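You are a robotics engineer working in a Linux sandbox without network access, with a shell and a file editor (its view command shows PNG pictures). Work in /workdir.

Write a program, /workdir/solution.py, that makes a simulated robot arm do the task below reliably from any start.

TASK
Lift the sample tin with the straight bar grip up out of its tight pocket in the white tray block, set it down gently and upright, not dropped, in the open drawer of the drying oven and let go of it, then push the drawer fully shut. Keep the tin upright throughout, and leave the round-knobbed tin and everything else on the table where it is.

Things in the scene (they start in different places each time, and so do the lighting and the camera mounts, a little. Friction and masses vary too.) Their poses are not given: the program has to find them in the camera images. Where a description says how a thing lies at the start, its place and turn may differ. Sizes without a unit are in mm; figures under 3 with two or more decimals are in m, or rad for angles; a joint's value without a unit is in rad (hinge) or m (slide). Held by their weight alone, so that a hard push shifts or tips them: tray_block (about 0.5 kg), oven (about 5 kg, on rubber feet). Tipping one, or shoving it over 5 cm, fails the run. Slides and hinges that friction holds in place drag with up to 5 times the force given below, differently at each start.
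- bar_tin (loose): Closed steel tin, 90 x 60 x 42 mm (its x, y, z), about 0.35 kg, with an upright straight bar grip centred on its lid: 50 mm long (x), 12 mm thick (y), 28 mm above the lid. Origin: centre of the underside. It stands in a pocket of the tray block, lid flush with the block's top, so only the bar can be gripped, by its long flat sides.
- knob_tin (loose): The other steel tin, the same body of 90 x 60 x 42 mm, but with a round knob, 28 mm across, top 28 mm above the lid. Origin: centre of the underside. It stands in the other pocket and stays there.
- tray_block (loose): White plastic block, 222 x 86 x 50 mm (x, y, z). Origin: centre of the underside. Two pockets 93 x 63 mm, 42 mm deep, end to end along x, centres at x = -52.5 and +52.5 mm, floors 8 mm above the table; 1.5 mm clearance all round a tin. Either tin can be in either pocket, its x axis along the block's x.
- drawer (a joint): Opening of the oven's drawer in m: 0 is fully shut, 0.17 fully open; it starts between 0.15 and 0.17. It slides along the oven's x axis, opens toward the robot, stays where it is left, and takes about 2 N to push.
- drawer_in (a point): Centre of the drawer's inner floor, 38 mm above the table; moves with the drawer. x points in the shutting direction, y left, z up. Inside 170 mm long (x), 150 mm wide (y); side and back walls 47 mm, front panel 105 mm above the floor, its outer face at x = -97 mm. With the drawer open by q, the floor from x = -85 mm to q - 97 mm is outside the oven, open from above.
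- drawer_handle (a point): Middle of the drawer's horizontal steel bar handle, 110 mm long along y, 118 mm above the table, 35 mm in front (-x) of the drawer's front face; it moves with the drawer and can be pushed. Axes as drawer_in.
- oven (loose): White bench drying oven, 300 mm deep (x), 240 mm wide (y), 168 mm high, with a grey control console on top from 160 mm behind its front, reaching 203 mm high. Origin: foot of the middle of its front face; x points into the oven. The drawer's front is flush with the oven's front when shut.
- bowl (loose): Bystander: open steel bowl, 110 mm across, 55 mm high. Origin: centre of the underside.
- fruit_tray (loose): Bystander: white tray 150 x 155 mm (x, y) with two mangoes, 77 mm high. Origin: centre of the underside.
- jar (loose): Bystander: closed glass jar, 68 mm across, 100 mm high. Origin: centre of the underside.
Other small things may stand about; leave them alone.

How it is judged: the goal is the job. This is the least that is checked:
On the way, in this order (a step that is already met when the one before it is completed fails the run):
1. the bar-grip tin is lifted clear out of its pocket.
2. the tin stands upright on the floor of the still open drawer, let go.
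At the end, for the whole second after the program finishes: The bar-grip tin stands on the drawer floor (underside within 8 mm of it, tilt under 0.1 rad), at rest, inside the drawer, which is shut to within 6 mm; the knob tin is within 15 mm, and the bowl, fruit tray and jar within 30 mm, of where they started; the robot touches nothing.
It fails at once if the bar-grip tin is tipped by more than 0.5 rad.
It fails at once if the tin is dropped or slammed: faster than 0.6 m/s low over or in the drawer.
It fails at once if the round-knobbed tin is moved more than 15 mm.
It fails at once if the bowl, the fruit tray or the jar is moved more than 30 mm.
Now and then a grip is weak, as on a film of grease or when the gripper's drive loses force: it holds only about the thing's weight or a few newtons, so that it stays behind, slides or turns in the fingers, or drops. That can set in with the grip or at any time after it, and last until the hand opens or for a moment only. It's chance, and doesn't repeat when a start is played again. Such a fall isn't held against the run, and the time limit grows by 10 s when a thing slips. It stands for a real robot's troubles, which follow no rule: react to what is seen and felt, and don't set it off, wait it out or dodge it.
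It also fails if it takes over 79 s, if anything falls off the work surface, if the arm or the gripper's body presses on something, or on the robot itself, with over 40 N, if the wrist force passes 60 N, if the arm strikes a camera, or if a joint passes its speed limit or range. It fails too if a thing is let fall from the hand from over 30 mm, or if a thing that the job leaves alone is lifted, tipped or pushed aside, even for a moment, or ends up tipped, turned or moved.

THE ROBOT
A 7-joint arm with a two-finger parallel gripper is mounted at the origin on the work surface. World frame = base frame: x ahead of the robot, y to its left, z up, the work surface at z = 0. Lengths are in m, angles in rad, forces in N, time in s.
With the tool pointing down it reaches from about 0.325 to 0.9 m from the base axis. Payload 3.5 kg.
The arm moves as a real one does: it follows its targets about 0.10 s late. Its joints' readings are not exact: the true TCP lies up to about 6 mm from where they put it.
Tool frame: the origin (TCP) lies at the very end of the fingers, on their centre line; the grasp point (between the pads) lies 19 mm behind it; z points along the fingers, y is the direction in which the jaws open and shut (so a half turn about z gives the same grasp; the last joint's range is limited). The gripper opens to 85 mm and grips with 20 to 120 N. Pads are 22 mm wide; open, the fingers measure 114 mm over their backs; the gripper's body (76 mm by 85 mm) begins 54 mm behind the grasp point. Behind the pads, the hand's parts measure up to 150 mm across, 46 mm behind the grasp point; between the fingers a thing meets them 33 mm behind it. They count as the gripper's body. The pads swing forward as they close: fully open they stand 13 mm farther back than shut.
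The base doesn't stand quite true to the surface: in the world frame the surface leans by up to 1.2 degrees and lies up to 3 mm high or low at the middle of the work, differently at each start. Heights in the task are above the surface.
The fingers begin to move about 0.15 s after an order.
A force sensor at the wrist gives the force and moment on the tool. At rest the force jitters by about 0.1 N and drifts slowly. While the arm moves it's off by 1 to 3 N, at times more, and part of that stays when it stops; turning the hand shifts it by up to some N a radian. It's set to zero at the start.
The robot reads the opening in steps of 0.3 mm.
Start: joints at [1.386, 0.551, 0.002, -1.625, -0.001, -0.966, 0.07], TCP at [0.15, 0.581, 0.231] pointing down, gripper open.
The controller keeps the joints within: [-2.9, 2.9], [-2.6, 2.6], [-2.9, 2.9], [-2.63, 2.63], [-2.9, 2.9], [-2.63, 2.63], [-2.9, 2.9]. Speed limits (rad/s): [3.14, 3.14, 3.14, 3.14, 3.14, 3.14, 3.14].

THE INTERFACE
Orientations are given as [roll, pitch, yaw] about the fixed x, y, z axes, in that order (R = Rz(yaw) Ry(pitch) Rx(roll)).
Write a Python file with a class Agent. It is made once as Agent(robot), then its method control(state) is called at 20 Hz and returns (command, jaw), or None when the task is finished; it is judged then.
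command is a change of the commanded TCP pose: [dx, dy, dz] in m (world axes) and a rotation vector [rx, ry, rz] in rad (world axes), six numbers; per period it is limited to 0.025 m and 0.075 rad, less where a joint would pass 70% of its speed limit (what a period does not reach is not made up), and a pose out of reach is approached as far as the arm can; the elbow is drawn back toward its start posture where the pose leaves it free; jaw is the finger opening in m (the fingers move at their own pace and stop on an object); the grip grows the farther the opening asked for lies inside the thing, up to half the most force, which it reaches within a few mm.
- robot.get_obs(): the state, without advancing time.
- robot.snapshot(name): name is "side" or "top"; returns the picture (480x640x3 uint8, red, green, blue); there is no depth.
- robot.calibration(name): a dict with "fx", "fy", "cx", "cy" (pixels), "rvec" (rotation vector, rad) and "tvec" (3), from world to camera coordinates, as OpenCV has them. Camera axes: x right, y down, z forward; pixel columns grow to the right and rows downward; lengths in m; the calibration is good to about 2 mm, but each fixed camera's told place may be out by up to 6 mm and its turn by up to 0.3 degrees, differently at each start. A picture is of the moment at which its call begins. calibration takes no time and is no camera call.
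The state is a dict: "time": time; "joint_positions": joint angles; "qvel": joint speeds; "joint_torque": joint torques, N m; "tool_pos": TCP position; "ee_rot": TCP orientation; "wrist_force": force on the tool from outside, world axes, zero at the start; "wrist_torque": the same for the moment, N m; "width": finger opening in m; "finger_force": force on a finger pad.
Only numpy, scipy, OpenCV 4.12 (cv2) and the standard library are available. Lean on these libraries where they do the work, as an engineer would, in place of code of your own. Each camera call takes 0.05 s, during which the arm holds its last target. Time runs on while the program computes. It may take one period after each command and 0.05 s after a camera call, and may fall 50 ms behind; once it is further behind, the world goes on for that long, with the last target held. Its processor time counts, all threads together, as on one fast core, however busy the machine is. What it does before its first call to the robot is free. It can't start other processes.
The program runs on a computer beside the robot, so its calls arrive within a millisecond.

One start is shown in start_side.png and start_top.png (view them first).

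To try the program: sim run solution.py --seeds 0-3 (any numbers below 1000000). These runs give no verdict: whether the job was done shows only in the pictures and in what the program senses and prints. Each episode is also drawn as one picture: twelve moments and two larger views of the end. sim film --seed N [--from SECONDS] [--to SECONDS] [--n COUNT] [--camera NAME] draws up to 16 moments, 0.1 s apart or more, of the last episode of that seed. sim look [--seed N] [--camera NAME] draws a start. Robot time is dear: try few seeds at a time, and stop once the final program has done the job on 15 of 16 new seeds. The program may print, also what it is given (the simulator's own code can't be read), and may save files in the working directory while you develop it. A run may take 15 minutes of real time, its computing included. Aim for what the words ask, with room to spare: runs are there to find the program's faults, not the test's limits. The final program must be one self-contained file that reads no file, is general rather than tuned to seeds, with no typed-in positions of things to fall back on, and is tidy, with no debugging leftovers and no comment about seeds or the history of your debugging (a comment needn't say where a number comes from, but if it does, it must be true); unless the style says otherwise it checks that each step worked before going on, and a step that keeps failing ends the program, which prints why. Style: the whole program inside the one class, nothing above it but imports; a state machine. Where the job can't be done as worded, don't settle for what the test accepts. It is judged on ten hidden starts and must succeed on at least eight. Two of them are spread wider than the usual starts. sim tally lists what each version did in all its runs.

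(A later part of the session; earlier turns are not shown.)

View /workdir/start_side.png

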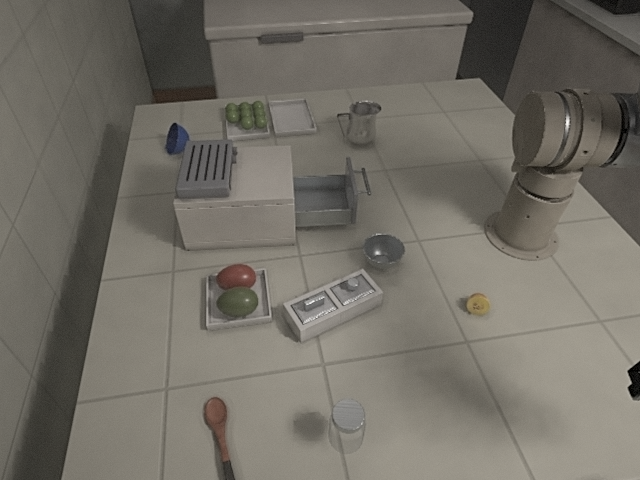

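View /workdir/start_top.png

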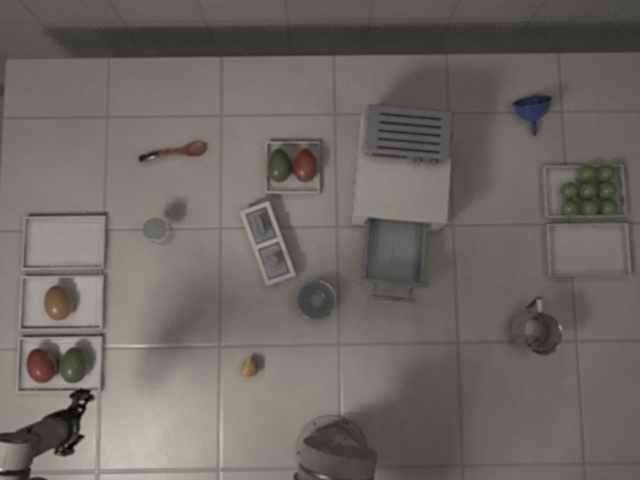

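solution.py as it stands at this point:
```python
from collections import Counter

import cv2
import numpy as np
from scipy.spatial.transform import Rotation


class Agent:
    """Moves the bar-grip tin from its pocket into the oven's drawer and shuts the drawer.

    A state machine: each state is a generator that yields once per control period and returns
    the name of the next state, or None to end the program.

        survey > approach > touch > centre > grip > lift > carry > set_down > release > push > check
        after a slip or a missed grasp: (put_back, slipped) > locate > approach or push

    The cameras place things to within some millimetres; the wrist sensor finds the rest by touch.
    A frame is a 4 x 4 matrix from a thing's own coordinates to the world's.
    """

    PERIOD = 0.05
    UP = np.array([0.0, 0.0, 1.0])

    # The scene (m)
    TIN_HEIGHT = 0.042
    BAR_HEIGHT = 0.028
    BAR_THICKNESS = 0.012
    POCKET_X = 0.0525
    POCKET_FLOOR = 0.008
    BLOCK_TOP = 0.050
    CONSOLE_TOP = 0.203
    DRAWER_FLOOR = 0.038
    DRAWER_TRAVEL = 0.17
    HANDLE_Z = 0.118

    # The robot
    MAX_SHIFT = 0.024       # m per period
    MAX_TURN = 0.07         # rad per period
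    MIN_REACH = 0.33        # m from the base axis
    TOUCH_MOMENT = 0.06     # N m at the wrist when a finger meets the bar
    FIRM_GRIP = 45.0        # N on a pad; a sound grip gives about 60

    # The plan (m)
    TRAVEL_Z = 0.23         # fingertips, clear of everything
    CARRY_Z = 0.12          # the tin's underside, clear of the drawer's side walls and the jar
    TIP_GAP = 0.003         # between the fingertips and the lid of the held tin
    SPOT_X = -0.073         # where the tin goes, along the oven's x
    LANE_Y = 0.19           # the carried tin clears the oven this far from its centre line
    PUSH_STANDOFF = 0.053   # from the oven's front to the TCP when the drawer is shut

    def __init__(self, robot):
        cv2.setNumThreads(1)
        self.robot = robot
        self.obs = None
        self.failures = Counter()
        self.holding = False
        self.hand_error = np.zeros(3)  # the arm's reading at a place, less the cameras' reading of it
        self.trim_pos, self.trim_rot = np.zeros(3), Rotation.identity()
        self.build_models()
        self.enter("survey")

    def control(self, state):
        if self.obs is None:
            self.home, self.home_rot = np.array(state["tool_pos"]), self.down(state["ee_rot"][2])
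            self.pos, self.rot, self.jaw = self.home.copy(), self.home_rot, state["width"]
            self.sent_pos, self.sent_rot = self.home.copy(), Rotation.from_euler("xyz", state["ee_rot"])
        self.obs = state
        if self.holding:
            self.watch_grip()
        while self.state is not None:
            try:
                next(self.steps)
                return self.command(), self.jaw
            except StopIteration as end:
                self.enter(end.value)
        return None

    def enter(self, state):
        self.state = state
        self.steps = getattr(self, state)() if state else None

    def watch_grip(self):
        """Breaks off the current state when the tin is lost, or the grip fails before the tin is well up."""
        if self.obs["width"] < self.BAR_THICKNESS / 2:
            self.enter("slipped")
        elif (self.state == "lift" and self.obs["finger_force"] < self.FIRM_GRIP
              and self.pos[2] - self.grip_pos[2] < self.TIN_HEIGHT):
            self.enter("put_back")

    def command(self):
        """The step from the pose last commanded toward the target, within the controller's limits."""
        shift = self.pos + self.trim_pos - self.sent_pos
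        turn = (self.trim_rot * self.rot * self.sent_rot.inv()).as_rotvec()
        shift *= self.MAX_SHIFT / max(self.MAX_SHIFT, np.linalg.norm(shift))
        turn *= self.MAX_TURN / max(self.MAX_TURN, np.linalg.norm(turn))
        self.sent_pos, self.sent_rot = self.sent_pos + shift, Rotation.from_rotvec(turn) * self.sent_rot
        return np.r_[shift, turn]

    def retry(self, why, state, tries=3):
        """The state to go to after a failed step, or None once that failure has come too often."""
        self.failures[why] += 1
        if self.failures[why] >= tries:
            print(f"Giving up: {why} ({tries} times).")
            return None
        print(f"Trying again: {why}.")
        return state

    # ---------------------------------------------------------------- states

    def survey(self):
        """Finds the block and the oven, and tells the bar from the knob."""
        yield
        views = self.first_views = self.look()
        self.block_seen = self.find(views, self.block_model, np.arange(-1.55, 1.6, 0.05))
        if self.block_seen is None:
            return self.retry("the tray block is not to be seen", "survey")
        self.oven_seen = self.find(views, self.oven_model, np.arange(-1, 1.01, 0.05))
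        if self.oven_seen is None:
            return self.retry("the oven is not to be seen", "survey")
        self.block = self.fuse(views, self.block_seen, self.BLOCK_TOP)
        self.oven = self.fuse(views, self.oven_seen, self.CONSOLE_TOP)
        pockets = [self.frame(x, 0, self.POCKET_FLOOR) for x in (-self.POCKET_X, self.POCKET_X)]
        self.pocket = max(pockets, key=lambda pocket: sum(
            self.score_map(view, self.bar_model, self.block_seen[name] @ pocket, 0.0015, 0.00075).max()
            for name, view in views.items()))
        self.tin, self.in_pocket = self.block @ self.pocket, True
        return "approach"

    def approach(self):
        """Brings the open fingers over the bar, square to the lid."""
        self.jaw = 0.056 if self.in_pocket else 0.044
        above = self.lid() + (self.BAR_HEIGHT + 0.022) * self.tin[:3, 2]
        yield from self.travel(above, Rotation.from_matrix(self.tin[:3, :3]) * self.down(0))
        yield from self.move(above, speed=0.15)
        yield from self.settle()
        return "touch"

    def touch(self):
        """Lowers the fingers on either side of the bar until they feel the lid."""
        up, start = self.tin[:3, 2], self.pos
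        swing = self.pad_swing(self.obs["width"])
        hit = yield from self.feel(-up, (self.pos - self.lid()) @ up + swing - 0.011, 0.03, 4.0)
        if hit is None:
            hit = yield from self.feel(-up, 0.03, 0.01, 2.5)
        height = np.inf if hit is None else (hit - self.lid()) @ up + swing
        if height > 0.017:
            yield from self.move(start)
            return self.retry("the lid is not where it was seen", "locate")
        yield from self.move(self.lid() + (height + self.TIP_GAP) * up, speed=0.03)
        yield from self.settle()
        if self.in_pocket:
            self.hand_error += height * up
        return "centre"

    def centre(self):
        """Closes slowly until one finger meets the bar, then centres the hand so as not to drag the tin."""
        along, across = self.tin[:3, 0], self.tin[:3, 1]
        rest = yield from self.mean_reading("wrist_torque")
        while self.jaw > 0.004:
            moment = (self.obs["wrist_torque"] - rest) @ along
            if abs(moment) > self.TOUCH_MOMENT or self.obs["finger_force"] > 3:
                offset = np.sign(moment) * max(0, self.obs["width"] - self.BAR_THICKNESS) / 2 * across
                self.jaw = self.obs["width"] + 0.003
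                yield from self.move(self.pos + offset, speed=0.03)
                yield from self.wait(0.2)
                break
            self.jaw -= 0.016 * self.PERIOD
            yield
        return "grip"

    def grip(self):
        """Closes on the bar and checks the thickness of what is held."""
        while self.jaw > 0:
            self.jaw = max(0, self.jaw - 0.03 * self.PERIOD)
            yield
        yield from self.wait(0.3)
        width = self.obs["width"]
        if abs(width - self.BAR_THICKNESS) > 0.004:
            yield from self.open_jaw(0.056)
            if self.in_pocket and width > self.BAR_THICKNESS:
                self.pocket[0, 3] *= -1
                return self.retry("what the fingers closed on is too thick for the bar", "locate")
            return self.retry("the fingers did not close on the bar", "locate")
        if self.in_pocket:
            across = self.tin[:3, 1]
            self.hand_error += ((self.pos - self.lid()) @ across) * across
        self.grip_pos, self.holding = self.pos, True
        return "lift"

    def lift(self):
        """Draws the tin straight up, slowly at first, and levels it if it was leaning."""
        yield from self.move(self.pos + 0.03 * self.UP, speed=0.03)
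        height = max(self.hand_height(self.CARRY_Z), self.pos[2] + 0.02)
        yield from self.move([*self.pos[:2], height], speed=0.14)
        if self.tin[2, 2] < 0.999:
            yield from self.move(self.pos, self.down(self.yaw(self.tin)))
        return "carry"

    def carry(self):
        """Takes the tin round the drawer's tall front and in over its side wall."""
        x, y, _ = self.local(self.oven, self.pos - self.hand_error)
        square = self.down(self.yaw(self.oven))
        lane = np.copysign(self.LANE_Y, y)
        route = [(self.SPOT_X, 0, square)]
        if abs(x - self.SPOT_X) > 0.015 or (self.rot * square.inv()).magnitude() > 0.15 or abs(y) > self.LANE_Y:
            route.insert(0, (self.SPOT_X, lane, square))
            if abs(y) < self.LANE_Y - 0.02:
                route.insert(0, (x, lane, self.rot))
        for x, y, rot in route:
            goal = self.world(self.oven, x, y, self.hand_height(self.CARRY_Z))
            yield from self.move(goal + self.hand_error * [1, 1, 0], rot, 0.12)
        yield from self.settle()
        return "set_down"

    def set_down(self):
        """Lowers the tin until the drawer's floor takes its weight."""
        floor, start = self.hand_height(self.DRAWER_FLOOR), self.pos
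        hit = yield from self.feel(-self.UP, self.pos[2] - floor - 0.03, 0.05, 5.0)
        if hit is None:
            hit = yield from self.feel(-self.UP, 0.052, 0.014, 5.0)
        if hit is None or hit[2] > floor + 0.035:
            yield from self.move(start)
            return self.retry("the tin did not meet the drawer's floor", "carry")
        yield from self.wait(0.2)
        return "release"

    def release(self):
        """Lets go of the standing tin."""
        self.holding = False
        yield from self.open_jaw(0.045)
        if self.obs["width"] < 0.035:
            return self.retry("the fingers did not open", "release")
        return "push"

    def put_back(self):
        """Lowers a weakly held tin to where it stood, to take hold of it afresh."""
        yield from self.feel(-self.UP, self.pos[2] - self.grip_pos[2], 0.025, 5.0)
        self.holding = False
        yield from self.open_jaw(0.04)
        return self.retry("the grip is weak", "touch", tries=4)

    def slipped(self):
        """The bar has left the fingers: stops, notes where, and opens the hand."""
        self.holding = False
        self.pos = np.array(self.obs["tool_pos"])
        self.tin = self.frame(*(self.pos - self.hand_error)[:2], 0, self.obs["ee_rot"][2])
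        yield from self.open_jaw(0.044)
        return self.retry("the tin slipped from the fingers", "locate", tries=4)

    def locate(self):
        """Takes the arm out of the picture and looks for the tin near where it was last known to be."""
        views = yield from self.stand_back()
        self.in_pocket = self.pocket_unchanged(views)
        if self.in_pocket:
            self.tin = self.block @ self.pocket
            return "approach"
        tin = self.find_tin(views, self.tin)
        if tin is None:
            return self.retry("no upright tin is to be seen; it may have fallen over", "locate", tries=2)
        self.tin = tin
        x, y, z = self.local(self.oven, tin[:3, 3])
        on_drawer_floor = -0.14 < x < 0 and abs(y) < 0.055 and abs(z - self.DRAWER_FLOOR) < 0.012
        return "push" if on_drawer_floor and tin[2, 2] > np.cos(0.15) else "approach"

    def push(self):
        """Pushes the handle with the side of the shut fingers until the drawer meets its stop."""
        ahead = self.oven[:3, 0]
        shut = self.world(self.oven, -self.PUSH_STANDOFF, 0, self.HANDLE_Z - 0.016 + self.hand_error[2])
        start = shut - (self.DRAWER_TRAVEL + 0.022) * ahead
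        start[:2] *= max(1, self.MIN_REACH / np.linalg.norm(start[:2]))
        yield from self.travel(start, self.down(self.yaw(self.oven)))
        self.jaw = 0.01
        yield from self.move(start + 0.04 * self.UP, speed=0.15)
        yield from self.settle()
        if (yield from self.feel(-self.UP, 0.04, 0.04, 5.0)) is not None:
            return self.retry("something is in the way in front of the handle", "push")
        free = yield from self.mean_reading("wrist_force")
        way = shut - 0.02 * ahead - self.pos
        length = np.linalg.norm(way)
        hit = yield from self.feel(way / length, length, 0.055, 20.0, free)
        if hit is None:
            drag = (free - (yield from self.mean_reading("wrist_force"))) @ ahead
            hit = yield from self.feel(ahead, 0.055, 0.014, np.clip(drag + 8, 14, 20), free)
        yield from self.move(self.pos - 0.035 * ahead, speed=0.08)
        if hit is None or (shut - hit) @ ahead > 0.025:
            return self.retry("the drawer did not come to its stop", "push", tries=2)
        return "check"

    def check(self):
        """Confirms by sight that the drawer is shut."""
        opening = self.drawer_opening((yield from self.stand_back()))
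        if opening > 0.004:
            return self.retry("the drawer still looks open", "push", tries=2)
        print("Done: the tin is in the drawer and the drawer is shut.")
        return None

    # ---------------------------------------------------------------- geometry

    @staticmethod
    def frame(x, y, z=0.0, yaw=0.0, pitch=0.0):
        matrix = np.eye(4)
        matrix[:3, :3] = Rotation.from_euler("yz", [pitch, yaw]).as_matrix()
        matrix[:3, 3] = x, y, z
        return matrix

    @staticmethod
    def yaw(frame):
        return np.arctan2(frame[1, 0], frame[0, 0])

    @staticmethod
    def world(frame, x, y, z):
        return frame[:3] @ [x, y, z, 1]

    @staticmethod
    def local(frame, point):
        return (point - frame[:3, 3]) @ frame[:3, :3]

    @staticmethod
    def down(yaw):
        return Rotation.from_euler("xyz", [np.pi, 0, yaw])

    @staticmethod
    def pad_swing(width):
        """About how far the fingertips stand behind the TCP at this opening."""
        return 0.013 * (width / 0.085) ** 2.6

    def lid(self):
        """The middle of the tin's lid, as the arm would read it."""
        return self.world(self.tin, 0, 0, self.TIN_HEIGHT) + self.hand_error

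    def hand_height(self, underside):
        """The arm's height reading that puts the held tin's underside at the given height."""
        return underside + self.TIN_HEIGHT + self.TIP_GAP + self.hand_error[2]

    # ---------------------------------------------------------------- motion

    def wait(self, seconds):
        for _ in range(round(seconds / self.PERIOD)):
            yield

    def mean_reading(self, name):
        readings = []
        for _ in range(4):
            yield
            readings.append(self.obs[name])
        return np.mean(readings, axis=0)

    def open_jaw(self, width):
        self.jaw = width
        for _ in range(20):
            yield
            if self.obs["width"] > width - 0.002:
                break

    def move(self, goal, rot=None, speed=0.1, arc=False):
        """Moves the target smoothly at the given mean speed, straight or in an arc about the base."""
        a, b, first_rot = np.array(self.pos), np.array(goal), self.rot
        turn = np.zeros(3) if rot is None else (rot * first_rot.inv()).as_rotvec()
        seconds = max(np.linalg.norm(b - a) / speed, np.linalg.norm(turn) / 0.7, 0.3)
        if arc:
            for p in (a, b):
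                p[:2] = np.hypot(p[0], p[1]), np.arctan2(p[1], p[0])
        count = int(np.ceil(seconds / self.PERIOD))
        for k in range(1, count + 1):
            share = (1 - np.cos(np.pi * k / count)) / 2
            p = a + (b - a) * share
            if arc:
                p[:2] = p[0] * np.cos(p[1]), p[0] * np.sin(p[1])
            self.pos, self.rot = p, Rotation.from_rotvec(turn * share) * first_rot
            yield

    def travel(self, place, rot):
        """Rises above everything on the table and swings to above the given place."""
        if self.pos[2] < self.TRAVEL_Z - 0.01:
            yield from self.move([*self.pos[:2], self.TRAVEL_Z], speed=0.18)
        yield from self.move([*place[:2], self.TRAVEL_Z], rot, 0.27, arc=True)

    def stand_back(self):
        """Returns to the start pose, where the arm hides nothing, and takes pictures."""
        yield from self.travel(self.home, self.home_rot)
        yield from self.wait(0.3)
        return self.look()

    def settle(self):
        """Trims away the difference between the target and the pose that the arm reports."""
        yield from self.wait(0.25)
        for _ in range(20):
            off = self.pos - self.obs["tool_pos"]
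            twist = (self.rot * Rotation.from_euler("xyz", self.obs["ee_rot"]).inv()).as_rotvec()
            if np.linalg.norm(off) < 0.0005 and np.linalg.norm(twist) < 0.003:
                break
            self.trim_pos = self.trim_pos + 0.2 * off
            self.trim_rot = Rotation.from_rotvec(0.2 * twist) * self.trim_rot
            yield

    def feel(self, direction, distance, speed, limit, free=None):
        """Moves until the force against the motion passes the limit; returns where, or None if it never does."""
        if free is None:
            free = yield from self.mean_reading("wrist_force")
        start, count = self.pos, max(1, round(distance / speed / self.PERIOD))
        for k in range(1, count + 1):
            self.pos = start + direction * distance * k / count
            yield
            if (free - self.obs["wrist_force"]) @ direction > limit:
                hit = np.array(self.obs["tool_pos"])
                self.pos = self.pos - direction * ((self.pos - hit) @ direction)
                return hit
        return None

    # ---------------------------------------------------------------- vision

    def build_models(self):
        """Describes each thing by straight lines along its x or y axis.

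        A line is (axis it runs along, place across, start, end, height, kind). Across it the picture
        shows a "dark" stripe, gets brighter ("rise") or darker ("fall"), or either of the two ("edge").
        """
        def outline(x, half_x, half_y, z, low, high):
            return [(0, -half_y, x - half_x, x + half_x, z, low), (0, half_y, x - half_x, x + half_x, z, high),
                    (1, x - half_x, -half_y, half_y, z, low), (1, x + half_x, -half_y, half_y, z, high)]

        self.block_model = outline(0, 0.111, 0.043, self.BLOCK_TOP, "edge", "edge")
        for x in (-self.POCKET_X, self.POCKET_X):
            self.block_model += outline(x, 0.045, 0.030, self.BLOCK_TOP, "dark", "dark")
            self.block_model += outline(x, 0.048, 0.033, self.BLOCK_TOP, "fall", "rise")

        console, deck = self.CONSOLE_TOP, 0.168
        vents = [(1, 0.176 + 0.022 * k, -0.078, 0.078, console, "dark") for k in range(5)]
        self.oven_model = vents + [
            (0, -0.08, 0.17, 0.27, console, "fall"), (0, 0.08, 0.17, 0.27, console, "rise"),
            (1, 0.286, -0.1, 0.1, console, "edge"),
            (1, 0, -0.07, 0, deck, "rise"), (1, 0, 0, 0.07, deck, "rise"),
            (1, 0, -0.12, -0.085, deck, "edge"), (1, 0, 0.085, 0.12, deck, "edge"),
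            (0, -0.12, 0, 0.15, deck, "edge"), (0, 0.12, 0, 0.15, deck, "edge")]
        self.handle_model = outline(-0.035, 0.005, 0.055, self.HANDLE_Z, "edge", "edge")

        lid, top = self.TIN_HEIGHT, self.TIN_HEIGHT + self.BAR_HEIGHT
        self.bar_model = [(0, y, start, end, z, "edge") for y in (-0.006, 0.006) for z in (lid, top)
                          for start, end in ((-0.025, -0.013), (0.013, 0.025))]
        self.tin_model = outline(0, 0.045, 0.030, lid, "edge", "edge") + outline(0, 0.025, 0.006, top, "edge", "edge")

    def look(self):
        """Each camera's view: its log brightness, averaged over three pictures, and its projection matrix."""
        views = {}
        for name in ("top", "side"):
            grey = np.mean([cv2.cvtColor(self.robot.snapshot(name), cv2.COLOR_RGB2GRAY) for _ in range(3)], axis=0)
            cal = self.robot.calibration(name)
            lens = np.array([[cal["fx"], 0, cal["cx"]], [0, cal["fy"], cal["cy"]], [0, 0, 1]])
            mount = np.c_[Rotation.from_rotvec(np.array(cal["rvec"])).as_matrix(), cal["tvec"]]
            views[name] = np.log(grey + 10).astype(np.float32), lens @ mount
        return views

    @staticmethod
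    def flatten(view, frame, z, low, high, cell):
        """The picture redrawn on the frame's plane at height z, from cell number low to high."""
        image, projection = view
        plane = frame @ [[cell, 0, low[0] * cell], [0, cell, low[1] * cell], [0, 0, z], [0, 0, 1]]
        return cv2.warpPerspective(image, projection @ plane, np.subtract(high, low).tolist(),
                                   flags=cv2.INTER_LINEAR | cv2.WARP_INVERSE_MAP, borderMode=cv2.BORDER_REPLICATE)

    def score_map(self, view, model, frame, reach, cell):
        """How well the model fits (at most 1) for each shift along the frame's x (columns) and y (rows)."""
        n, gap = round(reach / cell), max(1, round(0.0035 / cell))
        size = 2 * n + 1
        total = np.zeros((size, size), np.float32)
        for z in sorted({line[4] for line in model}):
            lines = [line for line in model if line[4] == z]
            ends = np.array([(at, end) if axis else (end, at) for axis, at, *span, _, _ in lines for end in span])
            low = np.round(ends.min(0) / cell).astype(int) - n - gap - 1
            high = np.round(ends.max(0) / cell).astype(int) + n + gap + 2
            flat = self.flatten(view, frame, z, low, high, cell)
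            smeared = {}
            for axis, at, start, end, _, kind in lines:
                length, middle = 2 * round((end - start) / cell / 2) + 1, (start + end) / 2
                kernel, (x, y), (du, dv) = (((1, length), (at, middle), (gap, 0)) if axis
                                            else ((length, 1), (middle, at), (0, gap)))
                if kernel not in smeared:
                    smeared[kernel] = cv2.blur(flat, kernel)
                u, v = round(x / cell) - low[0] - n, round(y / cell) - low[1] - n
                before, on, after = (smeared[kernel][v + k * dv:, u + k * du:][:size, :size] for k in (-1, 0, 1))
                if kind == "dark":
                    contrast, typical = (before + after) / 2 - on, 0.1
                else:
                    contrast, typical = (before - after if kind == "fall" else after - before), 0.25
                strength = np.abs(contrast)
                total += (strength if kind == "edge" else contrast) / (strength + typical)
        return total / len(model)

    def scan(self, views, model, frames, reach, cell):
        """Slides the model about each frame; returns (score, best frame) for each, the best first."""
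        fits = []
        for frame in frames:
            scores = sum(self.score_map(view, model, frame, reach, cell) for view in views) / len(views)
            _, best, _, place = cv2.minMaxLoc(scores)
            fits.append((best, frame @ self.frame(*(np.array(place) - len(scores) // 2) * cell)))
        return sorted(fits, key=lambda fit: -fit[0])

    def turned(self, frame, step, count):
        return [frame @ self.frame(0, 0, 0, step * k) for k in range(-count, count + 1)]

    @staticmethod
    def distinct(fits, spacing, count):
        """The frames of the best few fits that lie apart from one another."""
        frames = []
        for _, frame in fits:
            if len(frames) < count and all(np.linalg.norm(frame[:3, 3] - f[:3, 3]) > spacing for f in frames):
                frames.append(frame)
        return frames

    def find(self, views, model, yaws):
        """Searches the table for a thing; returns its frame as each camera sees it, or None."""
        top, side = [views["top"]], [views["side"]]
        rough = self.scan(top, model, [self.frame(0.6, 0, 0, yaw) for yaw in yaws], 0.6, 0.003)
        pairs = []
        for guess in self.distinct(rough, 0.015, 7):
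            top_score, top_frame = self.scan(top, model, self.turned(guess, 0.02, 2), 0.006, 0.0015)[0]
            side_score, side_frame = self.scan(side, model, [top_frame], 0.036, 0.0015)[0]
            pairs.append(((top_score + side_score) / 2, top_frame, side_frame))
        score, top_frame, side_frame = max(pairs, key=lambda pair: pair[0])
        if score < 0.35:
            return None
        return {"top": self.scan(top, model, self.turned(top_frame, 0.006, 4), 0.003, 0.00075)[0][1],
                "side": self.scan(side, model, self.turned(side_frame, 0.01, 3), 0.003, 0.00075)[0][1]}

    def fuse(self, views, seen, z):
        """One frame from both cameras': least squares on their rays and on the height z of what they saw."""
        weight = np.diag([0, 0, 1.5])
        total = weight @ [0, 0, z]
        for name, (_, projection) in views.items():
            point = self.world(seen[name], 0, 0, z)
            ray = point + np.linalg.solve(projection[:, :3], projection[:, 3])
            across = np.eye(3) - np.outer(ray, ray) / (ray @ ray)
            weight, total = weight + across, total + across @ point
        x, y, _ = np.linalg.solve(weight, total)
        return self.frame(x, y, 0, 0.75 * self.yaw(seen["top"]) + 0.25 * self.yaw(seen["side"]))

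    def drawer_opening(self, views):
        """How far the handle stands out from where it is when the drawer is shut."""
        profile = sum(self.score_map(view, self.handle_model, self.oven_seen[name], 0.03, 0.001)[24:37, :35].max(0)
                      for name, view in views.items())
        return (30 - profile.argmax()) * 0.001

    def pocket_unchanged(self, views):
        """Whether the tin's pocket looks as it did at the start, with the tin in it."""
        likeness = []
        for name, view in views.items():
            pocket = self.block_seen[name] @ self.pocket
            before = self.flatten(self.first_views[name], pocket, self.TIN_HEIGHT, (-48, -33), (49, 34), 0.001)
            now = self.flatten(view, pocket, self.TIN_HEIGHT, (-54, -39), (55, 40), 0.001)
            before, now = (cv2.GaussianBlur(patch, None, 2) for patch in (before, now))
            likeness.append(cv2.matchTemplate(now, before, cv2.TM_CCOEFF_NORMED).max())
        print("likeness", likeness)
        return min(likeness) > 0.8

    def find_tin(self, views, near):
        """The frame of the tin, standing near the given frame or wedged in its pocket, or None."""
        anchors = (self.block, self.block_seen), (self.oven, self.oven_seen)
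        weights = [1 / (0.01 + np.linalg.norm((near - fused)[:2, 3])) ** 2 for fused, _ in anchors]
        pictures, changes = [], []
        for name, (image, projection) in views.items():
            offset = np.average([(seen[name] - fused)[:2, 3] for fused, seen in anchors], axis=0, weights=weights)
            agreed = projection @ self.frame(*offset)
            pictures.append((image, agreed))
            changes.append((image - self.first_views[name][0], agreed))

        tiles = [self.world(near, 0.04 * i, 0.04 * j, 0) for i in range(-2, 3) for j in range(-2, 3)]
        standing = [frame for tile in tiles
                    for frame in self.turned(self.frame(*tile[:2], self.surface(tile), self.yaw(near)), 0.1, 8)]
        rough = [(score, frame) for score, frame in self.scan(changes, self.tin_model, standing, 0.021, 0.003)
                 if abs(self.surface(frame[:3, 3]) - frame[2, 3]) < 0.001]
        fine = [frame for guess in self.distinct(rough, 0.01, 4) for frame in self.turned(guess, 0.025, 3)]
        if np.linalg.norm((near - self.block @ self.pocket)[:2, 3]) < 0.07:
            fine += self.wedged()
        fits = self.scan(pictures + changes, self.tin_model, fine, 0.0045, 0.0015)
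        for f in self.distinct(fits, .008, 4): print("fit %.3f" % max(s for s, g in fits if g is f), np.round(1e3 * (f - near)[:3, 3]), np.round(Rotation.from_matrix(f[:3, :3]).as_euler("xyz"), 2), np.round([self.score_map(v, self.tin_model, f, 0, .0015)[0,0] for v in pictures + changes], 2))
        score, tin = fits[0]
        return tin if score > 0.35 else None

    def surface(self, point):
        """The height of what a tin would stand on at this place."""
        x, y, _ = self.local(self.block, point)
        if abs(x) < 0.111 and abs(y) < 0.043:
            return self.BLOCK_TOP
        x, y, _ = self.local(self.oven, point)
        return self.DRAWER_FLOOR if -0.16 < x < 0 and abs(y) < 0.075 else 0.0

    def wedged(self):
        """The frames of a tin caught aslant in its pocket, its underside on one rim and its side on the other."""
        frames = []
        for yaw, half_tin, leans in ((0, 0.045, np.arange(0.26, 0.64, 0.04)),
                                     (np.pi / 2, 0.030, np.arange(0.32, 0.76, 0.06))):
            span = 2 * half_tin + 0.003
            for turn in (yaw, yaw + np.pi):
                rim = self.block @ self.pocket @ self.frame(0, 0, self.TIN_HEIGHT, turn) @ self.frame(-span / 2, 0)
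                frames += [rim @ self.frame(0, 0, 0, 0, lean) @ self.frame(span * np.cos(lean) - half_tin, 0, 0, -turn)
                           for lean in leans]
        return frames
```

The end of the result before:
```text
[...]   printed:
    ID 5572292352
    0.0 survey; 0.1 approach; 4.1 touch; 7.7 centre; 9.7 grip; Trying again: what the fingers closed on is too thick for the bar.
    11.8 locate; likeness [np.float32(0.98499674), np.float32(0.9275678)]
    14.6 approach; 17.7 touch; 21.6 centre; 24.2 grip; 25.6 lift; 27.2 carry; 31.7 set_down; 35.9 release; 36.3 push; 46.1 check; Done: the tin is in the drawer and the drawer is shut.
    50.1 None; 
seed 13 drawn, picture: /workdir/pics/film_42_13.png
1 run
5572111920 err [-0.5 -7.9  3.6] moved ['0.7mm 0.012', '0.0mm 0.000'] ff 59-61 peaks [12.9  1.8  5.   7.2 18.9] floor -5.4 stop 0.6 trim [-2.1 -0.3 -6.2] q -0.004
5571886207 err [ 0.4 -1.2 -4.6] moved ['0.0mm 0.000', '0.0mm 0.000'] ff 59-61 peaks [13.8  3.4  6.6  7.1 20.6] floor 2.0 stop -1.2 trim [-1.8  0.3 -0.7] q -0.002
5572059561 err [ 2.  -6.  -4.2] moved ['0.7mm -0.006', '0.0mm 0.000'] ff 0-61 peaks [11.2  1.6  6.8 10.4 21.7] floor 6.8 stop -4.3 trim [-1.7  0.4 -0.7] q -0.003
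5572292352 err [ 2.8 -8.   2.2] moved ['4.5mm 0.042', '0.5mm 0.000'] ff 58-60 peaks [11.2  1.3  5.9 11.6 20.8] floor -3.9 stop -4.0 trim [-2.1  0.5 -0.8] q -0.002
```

```bash
cd /workdir; python3 - <<'E'
s=open('solution.py').read()
s=''.join(l for l in s.splitlines(True) if 'print("likeness"' not in l and 'print("fit' not in l)
def rep(a,b):
    global s
    assert s.count(a)==1,a
    s=s.replace(a,b)
rep("min(likeness) > 0.8","min(likeness) > self.SAME_LOOK")
rep("if score < 0.35:","if score < self.GOOD_FIT:")
rep("score > 0.35 else","score > self.GOOD_FIT else")
rep("self.frame(0.6, 0, 0, yaw) for yaw in yaws], 0.6, 0.003)","self.frame(self.SEARCH, 0, 0, yaw) for yaw in yaws], self.SEARCH, 0.003)")
rep('''    def __init__(self, robot):
''','''    # Vision
    SEARCH = 0.6            # m, half the side of the square searched ahead of the base
    GOOD_FIT = 0.35         # least score at which a model counts as found
    SAME_LOOK = 0.75        # least correlation at which a patch counts as unchanged

    def __init__(self, robot):
''')
rep('''        self.hand_error = np.zeros(3)  # the arm's reading at a place, less the cameras' reading of it
''','''        self.in_pocket = True
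        self.first_views = None
        self.block_seen = self.oven_seen = None   # frames, by camera
        self.block = self.oven = self.tin = None  # frames, from both cameras
        self.pocket = None                        # the frame of the bar tin's place within the block
        self.grip_pos = None
        self.hand_error = np.zeros(3)             # the arm's reading of a place, less the cameras'
        self.home = self.home_rot = None
        self.pos = self.rot = self.jaw = None     # the target
        self.sent_pos = self.sent_rot = None      # the pose commanded so far
''')
rep("self.tin, self.in_pocket = self.block @ self.pocket, True","self.tin = self.block @ self.pocket")
rep('''        anchors = (self.block''','''        # The cameras are made to agree here as they must on the block and the oven.
        anchors = (self.block''')
rep('''        tiles = [self.world''','''        # What has changed since the start gives the guesses; the pictures themselves help to choose.
        tiles = [self.world''')
rep("def turned(self, frame, step, count):\n","def turned(self, frame, step, count):\n        \"\"\"The frame turned about its z by up to count steps either way.\"\"\"\n")
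open('solution.py','w').write(s)
E
grep -n 'print' solution.py; awk 'length>120{print FILENAME": "FNR}' solution.py; sed -n 1,125p solution.py; sed -n '/def pocket_unchanged/,$p' solution.py; python3 tt.py 5083873587 5084098336 5083342319 5083557061 5572111920 | head -30
```

```bash
cd /workdir; sim run solution.py --seeds 100-107 > f1; cat f1
```

```text
117:            print(f"Giving up: {why} ({tries} times).")
119:        print(f"Trying again: {why}.")
308:        print("Done: the tin is in the drawer and the drawer is shut.")
from collections import Counter

import cv2
import numpy as np
from scipy.spatial.transform import Rotation


class Agent:
    """Moves the bar-grip tin from its pocket into the oven's drawer and shuts the drawer.

    A state machine: each state is a generator that yields once per control period and returns
    the name of the next state, or None to end the program.

        survey > approach > touch > centre > grip > lift > carry > set_down > release > push > check
        after a slip or a missed grasp: (put_back, slipped) > locate > approach or push

    The cameras place things to within some millimetres; the wrist sensor finds the rest by touch.
    A frame is a 4 x 4 matrix from a thing's own coordinates to the world's.
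    """

    PERIOD = 0.05
    UP = np.array([0.0, 0.0, 1.0])

    # The scene (m)
    TIN_HEIGHT = 0.042
    BAR_HEIGHT = 0.028
    BAR_THICKNESS = 0.012
    POCKET_X = 0.0525
    POCKET_FLOOR = 0.008
    BLOCK_TOP = 0.050
    CONSOLE_TOP = 0.203
    DRAWER_FLOOR = 0.038
    DRAWER_TRAVEL = 0.17
    HANDLE_Z = 0.118

    # The robot
    MAX_SHIFT = 0.024       # m per period
    MAX_TURN = 0.07         # rad per period
    MIN_REACH = 0.33        # m from the base axis
    TOUCH_MOMENT = 0.06     # N m at the wrist when a finger meets the bar
    FIRM_GRIP = 45.0        # N on a pad; a sound grip gives about 60

    # The plan (m)
    TRAVEL_Z = 0.23         # fingertips, clear of everything
    CARRY_Z = 0.12          # the tin's underside, clear of the drawer's side walls and the jar
    TIP_GAP = 0.003         # between the fingertips and the lid of the held tin
    SPOT_X = -0.073         # where the tin goes, along the oven's x
    LANE_Y = 0.19           # the carried tin clears the oven this far from its centre line
    PUSH_STANDOFF = 0.053   # from the oven's front to the TCP when the drawer is shut

    # Vision
    SEARCH = 0.6            # m, half the side of the square searched ahead of the base
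    GOOD_FIT = 0.35         # least score at which a model counts as found
    SAME_LOOK = 0.75        # least correlation at which a patch counts as unchanged

    def __init__(self, robot):
        cv2.setNumThreads(1)
        self.robot = robot
        self.obs = None
        self.failures = Counter()
        self.holding = False
        self.in_pocket = True
        self.first_views = None
        self.block_seen = self.oven_seen = None   # frames, by camera
        self.block = self.oven = self.tin = None  # frames, from both cameras
        self.pocket = None                        # the frame of the bar tin's place within the block
        self.grip_pos = None
        self.hand_error = np.zeros(3)             # the arm's reading of a place, less the cameras'
        self.home = self.home_rot = None
        self.pos = self.rot = self.jaw = None     # the target
        self.sent_pos = self.sent_rot = None      # the pose commanded so far
        self.trim_pos, self.trim_rot = np.zeros(3), Rotation.identity()
        self.build_models()
        self.enter("survey")

    def control(self, state):
        if self.obs is None:
            self.home, self.home_rot = np.array(state["tool_pos"]), self.down(state["ee_rot"][2])
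            self.pos, self.rot, self.jaw = self.home.copy(), self.home_rot, state["width"]
            self.sent_pos, self.sent_rot = self.home.copy(), Rotation.from_euler("xyz", state["ee_rot"])
        self.obs = state
        if self.holding:
            self.watch_grip()
        while self.state is not None:
            try:
                next(self.steps)
                return self.command(), self.jaw
            except StopIteration as end:
                self.enter(end.value)
        return None

    def enter(self, state):
        self.state = state
        self.steps = getattr(self, state)() if state else None

    def watch_grip(self):
        """Breaks off the current state when the tin is lost, or the grip fails before the tin is well up."""
        if self.obs["width"] < self.BAR_THICKNESS / 2:
            self.enter("slipped")
        elif (self.state == "lift" and self.obs["finger_force"] < self.FIRM_GRIP
              and self.pos[2] - self.grip_pos[2] < self.TIN_HEIGHT):
            self.enter("put_back")

    def command(self):
        """The step from the pose last commanded toward the target, within the controller's limits."""
        shift = self.pos + self.trim_pos - self.sent_pos
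        turn = (self.trim_rot * self.rot * self.sent_rot.inv()).as_rotvec()
        shift *= self.MAX_SHIFT / max(self.MAX_SHIFT, np.linalg.norm(shift))
        turn *= self.MAX_TURN / max(self.MAX_TURN, np.linalg.norm(turn))
        self.sent_pos, self.sent_rot = self.sent_pos + shift, Rotation.from_rotvec(turn) * self.sent_rot
        return np.r_[shift, turn]

    def retry(self, why, state, tries=3):
        """The state to go to after a failed step, or None once that failure has come too often."""
        self.failures[why] += 1
        if self.failures[why] >= tries:
            print(f"Giving up: {why} ({tries} times).")
            return None
        print(f"Trying again: {why}.")
        return state

    # ---------------------------------------------------------------- states

    def survey(self):
        """Finds the block and the oven, and tells the bar from the knob."""
    def pocket_unchanged(self, views):
        """Whether the tin's pocket looks as it did at the start, with the tin in it."""
        likeness = []
        for name, view in views.items():
            pocket = self.block_seen[name] @ self.pocket
            before = self.flatten(self.first_views[name], pocket, self.TIN_HEIGHT, (-48, -33), (49, 34), 0.001)
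            now = self.flatten(view, pocket, self.TIN_HEIGHT, (-54, -39), (55, 40), 0.001)
            before, now = (cv2.GaussianBlur(patch, None, 2) for patch in (before, now))
            likeness.append(cv2.matchTemplate(now, before, cv2.TM_CCOEFF_NORMED).max())
        return min(likeness) > self.SAME_LOOK

    def find_tin(self, views, near):
        """The frame of the tin, standing near the given frame or wedged in its pocket, or None."""
        # The cameras are made to agree here as they must on the block and the oven.
        anchors = (self.block, self.block_seen), (self.oven, self.oven_seen)
        weights = [1 / (0.01 + np.linalg.norm((near - fused)[:2, 3])) ** 2 for fused, _ in anchors]
        pictures, changes = [], []
        for name, (image, projection) in views.items():
            offset = np.average([(seen[name] - fused)[:2, 3] for fused, seen in anchors], axis=0, weights=weights)
            agreed = projection @ self.frame(*offset)
            pictures.append((image, agreed))
            changes.append((image - self.first_views[name][0], agreed))

        # What has changed since the start gives the guesses; the pictures themselves help to choose.
        tiles = [self.world(near, 0.04 * i, 0.04 * j, 0) for i in range(-2, 3) for j in range(-2, 3)]
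        standing = [frame for tile in tiles
                    for frame in self.turned(self.frame(*tile[:2], self.surface(tile), self.yaw(near)), 0.1, 8)]
        rough = [(score, frame) for score, frame in self.scan(changes, self.tin_model, standing, 0.021, 0.003)
                 if abs(self.surface(frame[:3, 3]) - frame[2, 3]) < 0.001]
        fine = [frame for guess in self.distinct(rough, 0.01, 4) for frame in self.turned(guess, 0.025, 3)]
        if np.linalg.norm((near - self.block @ self.pocket)[:2, 3]) < 0.07:
            fine += self.wedged()
        fits = self.scan(pictures + changes, self.tin_model, fine, 0.0045, 0.0015)
        score, tin = fits[0]
        return tin if score > self.GOOD_FIT else None

    def surface(self, point):
        """The height of what a tin would stand on at this place."""
        x, y, _ = self.local(self.block, point)
        if abs(x) < 0.111 and abs(y) < 0.043:
            return self.BLOCK_TOP
        x, y, _ = self.local(self.oven, point)
        return self.DRAWER_FLOOR if -0.16 < x < 0 and abs(y) < 0.075 else 0.0

    def wedged(self):
        """The frames of a tin caught aslant in its pocket, its underside on one rim and its side on the other."""
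        frames = []
        for yaw, half_tin, leans in ((0, 0.045, np.arange(0.26, 0.64, 0.04)),
                                     (np.pi / 2, 0.030, np.arange(0.32, 0.76, 0.06))):
            span = 2 * half_tin + 0.003
            for turn in (yaw, yaw + np.pi):
                rim = self.block @ self.pocket @ self.frame(0, 0, self.TIN_HEIGHT, turn) @ self.frame(-span / 2, 0)
                frames += [rim @ self.frame(0, 0, 0, 0, lean) @ self.frame(span * np.cos(lean) - half_tin, 0, 0, -turn)
                           for lean in leans]
        return frames
== 5083873587
0.41916394233703613
opening -0.001
== 5084098336
0.37142229080200195
0.34969329833984375
== 5083342319
0.39951610565185547
opening -0.002
== 5083557061
0.4132423400878906
opening -0.003
== 5572111920
opening -0.004
```

```text
seed 100: ran (40.51 s, 1.36 s of it while the program computed)
  peaks (forces smoothed over 0.04 s; joint_speed as a share of its limit): {'wrist_N': 18.47, 'joint_speed': 0.32}
  printed:
    Done: the tin is in the drawer and the drawer is shut.
seed 101: ran (48.0 s, 1.35 s of it while the program computed)
  peaks (forces smoothed over 0.04 s; joint_speed as a share of its limit): {'wrist_N': 16.7, 'joint_speed': 0.26}
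  printed:
    Trying again: the grip is weak.
    Done: the tin is in the drawer and the drawer is shut.
seed 102: ran (39.94 s, 1.19 s of it while the program computed)
  peaks (forces smoothed over 0.04 s; joint_speed as a share of its limit): {'wrist_N': 17.2, 'joint_speed': 0.27}
  printed:
    Done: the tin is in the drawer and the drawer is shut.
seed 103: ran (37.58 s, 1.18 s of it while the program computed)
  peaks (forces smoothed over 0.04 s; joint_speed as a share of its limit): {'wrist_N': 18.75, 'joint_speed': 0.29}
  printed:
    Done: the tin is in the drawer and the drawer is shut.
seed 104: ran (39.12 s, 0.87 s of it while the program computed)
  peaks (forces smoothed over 0.04 s; joint_speed as a share of its limit): {'wrist_N': 18.2, 'joint_speed': 0.3}
  printed:
    Done: the tin is in the drawer and the drawer is shut.
seed 105: ran (55.87 s, 1.32 s of it while the program computed)
  peaks (forces smoothed over 0.04 s; joint_speed as a share of its limit): {'wrist_N': 16.29, 'joint_speed': 0.31}
  printed:
    Trying again: the tin slipped from the fingers.
    Done: the tin is in the drawer and the drawer is shut.
seed 106: ran (39.37 s, 1.02 s of it while the program computed)
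  peaks (forces smoothed over 0.04 s; joint_speed as a share of its limit): {'wrist_N': 17.88, 'joint_speed': 0.3}
  printed:
    Done: the tin is in the drawer and the drawer is shut.
seed 107: ran (40.28 s, 1.48 s of it while the program computed)
  peaks (forces smoothed over 0.04 s; joint_speed as a share of its limit): {'wrist_N': 16.45, 'joint_speed': 0.26}
  printed:
    Done: the tin is in the drawer and the drawer is shut.
seed 100 drawn, picture: /workdir/pics/film_50_100.png
seed 101 drawn, picture: /workdir/pics/film_50_101.png
seed 102 drawn, picture: /workdir/pics/film_50_102.png
seed 103 drawn, picture: /workdir/pics/film_50_103.png
seed 104 drawn, picture: /workdir/pics/film_50_104.png
seed 105 drawn, picture: /workdir/pics/film_50_105.png
seed 106 drawn, picture: /workdir/pics/film_50_106.png
seed 107 drawn, picture: /workdir/pics/film_50_107.png
8 run
```

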